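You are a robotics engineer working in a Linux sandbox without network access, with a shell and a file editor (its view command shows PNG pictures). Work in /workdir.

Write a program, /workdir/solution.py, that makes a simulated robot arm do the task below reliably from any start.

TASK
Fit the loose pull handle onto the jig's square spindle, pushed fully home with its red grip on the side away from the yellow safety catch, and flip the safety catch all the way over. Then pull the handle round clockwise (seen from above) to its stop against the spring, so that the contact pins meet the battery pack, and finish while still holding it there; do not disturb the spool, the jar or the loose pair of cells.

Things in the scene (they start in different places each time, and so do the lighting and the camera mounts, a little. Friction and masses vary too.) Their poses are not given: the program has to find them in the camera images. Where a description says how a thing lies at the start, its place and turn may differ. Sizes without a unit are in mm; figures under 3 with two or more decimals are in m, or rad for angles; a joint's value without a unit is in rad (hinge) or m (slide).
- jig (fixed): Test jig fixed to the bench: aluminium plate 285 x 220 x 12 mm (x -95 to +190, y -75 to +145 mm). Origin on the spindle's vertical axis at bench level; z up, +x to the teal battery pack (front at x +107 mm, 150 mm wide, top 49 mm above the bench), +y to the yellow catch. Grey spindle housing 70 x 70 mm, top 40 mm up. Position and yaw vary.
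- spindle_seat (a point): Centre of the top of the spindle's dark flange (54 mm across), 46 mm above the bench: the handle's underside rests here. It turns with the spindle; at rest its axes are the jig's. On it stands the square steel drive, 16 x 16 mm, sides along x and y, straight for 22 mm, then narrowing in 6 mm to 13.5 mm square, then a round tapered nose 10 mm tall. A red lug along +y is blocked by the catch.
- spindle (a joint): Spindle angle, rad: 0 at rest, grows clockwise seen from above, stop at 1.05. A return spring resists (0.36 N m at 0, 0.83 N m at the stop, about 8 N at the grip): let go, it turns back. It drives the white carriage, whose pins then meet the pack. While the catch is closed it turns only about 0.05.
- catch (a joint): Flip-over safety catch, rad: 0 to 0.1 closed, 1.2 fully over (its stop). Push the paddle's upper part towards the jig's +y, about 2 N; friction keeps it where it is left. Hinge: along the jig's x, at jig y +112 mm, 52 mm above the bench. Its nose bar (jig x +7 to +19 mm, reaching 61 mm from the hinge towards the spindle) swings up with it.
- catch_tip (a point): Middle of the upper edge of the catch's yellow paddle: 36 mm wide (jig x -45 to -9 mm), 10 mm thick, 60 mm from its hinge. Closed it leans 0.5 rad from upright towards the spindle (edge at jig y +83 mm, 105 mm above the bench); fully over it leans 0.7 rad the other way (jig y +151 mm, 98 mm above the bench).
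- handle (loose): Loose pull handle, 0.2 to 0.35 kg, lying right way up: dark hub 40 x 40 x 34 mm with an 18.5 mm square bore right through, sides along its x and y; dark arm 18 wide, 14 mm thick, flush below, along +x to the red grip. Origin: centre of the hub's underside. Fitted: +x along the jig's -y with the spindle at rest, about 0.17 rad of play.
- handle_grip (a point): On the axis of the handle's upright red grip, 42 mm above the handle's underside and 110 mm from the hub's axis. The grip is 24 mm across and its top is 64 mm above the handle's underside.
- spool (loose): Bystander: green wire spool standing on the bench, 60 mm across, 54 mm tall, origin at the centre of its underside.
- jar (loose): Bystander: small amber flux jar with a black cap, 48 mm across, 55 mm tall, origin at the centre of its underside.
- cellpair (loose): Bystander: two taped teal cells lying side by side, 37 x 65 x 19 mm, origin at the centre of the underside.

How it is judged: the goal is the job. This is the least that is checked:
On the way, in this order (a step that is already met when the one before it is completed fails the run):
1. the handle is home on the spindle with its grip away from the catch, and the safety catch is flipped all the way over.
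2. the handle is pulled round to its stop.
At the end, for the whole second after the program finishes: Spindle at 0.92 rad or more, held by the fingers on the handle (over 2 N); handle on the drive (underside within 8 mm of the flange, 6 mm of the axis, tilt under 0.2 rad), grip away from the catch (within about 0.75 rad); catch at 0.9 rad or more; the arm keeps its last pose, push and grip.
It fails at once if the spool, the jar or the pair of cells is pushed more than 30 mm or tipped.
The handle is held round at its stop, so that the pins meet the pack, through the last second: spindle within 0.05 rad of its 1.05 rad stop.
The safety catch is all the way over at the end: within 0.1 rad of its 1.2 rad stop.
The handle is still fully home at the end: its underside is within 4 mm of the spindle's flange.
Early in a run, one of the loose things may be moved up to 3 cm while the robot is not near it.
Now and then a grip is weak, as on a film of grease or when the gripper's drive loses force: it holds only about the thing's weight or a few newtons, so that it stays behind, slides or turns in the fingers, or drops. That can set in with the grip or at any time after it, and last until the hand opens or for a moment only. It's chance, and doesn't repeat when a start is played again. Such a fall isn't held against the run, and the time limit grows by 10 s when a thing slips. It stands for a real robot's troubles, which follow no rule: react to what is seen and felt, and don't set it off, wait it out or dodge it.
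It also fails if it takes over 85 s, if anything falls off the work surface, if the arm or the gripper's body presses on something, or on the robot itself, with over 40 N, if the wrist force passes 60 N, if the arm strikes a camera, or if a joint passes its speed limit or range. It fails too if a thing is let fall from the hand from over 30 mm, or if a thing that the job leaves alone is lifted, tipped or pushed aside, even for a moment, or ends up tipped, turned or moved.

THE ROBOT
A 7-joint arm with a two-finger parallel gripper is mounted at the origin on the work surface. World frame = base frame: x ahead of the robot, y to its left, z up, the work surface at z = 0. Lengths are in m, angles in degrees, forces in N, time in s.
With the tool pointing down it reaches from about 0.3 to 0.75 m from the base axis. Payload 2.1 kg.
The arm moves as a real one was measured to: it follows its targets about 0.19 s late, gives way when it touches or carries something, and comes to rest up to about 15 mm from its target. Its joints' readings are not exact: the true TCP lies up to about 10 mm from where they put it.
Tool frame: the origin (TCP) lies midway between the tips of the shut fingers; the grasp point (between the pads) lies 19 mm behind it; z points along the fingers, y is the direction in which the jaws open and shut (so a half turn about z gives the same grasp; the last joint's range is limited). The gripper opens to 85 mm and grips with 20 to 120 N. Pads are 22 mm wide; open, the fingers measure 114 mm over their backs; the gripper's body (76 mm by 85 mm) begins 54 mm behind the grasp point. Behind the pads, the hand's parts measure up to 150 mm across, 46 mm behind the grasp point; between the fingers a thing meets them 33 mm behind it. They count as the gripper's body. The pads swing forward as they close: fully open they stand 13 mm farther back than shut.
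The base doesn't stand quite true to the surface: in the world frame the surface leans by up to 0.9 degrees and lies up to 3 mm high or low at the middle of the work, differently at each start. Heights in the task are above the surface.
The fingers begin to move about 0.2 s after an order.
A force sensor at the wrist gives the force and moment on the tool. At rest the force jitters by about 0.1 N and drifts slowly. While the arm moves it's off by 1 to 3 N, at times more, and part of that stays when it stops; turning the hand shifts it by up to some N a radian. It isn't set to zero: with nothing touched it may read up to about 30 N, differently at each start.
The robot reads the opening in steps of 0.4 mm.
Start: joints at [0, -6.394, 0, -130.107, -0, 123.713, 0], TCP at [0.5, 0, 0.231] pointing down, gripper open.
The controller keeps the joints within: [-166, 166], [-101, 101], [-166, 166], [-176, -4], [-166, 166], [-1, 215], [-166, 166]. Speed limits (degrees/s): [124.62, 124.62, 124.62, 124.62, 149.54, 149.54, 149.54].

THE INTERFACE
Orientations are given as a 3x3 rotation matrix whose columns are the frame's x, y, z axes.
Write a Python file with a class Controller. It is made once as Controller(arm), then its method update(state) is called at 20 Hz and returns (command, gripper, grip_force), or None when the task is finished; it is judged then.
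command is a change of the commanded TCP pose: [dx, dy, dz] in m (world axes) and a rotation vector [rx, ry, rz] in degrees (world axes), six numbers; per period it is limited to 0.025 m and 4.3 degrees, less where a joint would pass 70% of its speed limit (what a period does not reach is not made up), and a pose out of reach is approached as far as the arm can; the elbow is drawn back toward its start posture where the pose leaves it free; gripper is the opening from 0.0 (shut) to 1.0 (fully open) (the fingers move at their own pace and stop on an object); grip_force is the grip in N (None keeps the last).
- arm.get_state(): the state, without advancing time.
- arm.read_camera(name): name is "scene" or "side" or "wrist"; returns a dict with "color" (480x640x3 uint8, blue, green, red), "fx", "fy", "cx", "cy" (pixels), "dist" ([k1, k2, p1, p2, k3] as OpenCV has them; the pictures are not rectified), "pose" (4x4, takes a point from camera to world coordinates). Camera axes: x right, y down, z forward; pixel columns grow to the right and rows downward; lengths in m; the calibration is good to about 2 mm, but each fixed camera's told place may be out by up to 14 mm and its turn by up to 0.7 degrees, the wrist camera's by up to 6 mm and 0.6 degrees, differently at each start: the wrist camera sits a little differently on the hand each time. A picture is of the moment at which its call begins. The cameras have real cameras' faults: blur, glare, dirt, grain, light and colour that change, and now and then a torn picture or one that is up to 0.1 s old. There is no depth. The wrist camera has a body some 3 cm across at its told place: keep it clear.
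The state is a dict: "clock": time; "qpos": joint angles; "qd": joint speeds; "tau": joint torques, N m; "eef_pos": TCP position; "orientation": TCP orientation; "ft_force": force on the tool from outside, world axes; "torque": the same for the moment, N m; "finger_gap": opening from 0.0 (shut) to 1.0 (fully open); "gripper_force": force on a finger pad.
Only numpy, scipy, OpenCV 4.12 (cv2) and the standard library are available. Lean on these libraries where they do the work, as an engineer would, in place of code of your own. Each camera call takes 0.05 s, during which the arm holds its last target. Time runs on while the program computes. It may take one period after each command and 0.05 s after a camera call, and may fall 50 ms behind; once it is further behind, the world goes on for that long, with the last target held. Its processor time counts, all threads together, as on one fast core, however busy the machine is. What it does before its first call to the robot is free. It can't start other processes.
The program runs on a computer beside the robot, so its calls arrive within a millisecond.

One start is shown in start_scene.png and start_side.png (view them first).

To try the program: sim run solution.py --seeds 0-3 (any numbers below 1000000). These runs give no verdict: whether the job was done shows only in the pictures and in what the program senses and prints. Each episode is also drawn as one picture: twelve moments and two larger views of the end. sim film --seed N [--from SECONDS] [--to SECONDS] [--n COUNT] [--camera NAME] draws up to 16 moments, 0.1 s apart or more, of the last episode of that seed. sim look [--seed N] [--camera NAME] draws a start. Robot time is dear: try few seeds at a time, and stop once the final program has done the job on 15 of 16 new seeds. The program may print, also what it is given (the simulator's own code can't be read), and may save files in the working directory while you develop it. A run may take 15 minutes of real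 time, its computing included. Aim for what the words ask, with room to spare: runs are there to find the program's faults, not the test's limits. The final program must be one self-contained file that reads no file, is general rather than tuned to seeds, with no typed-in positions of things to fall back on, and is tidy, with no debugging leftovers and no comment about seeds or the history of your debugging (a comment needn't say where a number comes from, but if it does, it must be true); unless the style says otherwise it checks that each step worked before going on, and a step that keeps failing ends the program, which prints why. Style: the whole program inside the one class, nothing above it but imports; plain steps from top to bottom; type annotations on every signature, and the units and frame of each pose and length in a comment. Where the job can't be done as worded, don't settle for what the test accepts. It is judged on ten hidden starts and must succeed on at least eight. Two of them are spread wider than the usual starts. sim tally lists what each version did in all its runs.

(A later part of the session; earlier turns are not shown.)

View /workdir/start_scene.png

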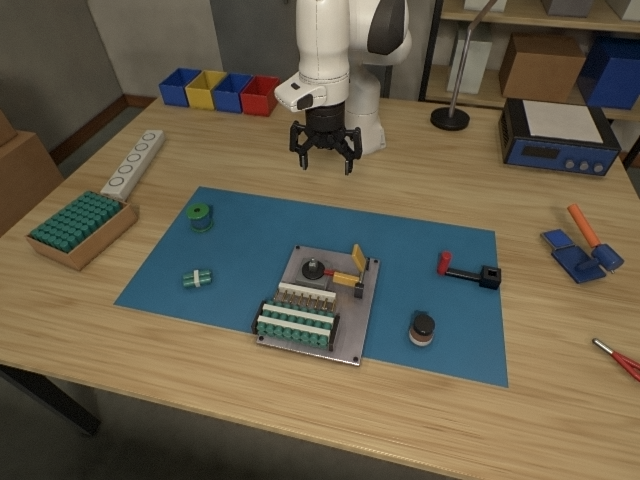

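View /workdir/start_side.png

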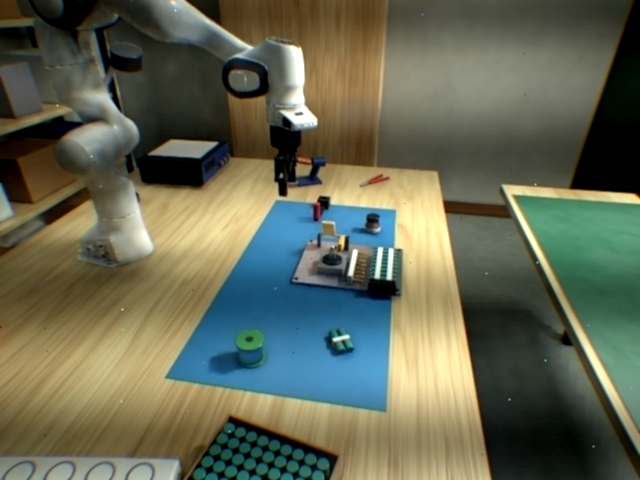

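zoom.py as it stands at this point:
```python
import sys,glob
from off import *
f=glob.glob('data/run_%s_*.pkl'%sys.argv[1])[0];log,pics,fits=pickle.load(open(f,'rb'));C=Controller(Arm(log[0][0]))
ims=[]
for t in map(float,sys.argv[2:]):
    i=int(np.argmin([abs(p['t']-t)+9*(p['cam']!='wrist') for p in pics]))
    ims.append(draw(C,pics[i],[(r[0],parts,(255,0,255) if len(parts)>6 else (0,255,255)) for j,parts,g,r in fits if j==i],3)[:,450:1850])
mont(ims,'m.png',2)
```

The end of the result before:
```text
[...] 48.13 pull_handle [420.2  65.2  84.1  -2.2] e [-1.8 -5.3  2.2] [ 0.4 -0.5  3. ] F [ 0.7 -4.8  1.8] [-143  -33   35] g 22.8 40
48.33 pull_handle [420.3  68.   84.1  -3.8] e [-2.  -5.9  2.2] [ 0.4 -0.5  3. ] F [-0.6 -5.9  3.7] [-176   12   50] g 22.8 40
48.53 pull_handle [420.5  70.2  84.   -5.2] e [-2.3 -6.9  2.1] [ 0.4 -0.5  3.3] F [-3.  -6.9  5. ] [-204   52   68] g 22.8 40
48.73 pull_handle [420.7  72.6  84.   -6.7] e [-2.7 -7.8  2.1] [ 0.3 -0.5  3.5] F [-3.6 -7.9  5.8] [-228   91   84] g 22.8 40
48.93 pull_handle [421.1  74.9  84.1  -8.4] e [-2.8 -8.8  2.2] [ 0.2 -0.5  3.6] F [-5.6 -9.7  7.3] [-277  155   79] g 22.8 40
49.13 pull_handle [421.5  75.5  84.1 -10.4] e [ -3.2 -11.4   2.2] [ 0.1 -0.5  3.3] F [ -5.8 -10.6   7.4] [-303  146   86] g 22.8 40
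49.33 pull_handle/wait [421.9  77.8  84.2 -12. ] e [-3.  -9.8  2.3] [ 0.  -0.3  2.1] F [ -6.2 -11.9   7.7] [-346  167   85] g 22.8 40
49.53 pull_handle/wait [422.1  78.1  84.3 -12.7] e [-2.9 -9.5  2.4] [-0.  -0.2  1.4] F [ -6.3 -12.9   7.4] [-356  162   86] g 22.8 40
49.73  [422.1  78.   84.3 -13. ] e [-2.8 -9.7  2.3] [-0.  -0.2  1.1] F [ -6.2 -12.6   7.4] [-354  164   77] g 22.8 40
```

View /workdir/pics/film_4_0.png

```bash
cd /workdir; python3 zoom.py 3 7 13.6 20 50;  python3 -c "
import pickle,glob,cv2,numpy as np
log,pics,fits=pickle.load(open(glob.glob('data/run_3_*')[0],'rb'))
cv2.imwrite('m2.png',np.hstack([cv2.resize(pics[-2]['image'][170:350,240:440],None,fx=4,fy=4,interpolation=2),cv2.resize(pics[-1]['image'][160:340,240:440],None,fx=4,fy=4,interpolation=2)]))"
```

View /workdir/m.png

View /workdir/m2.png

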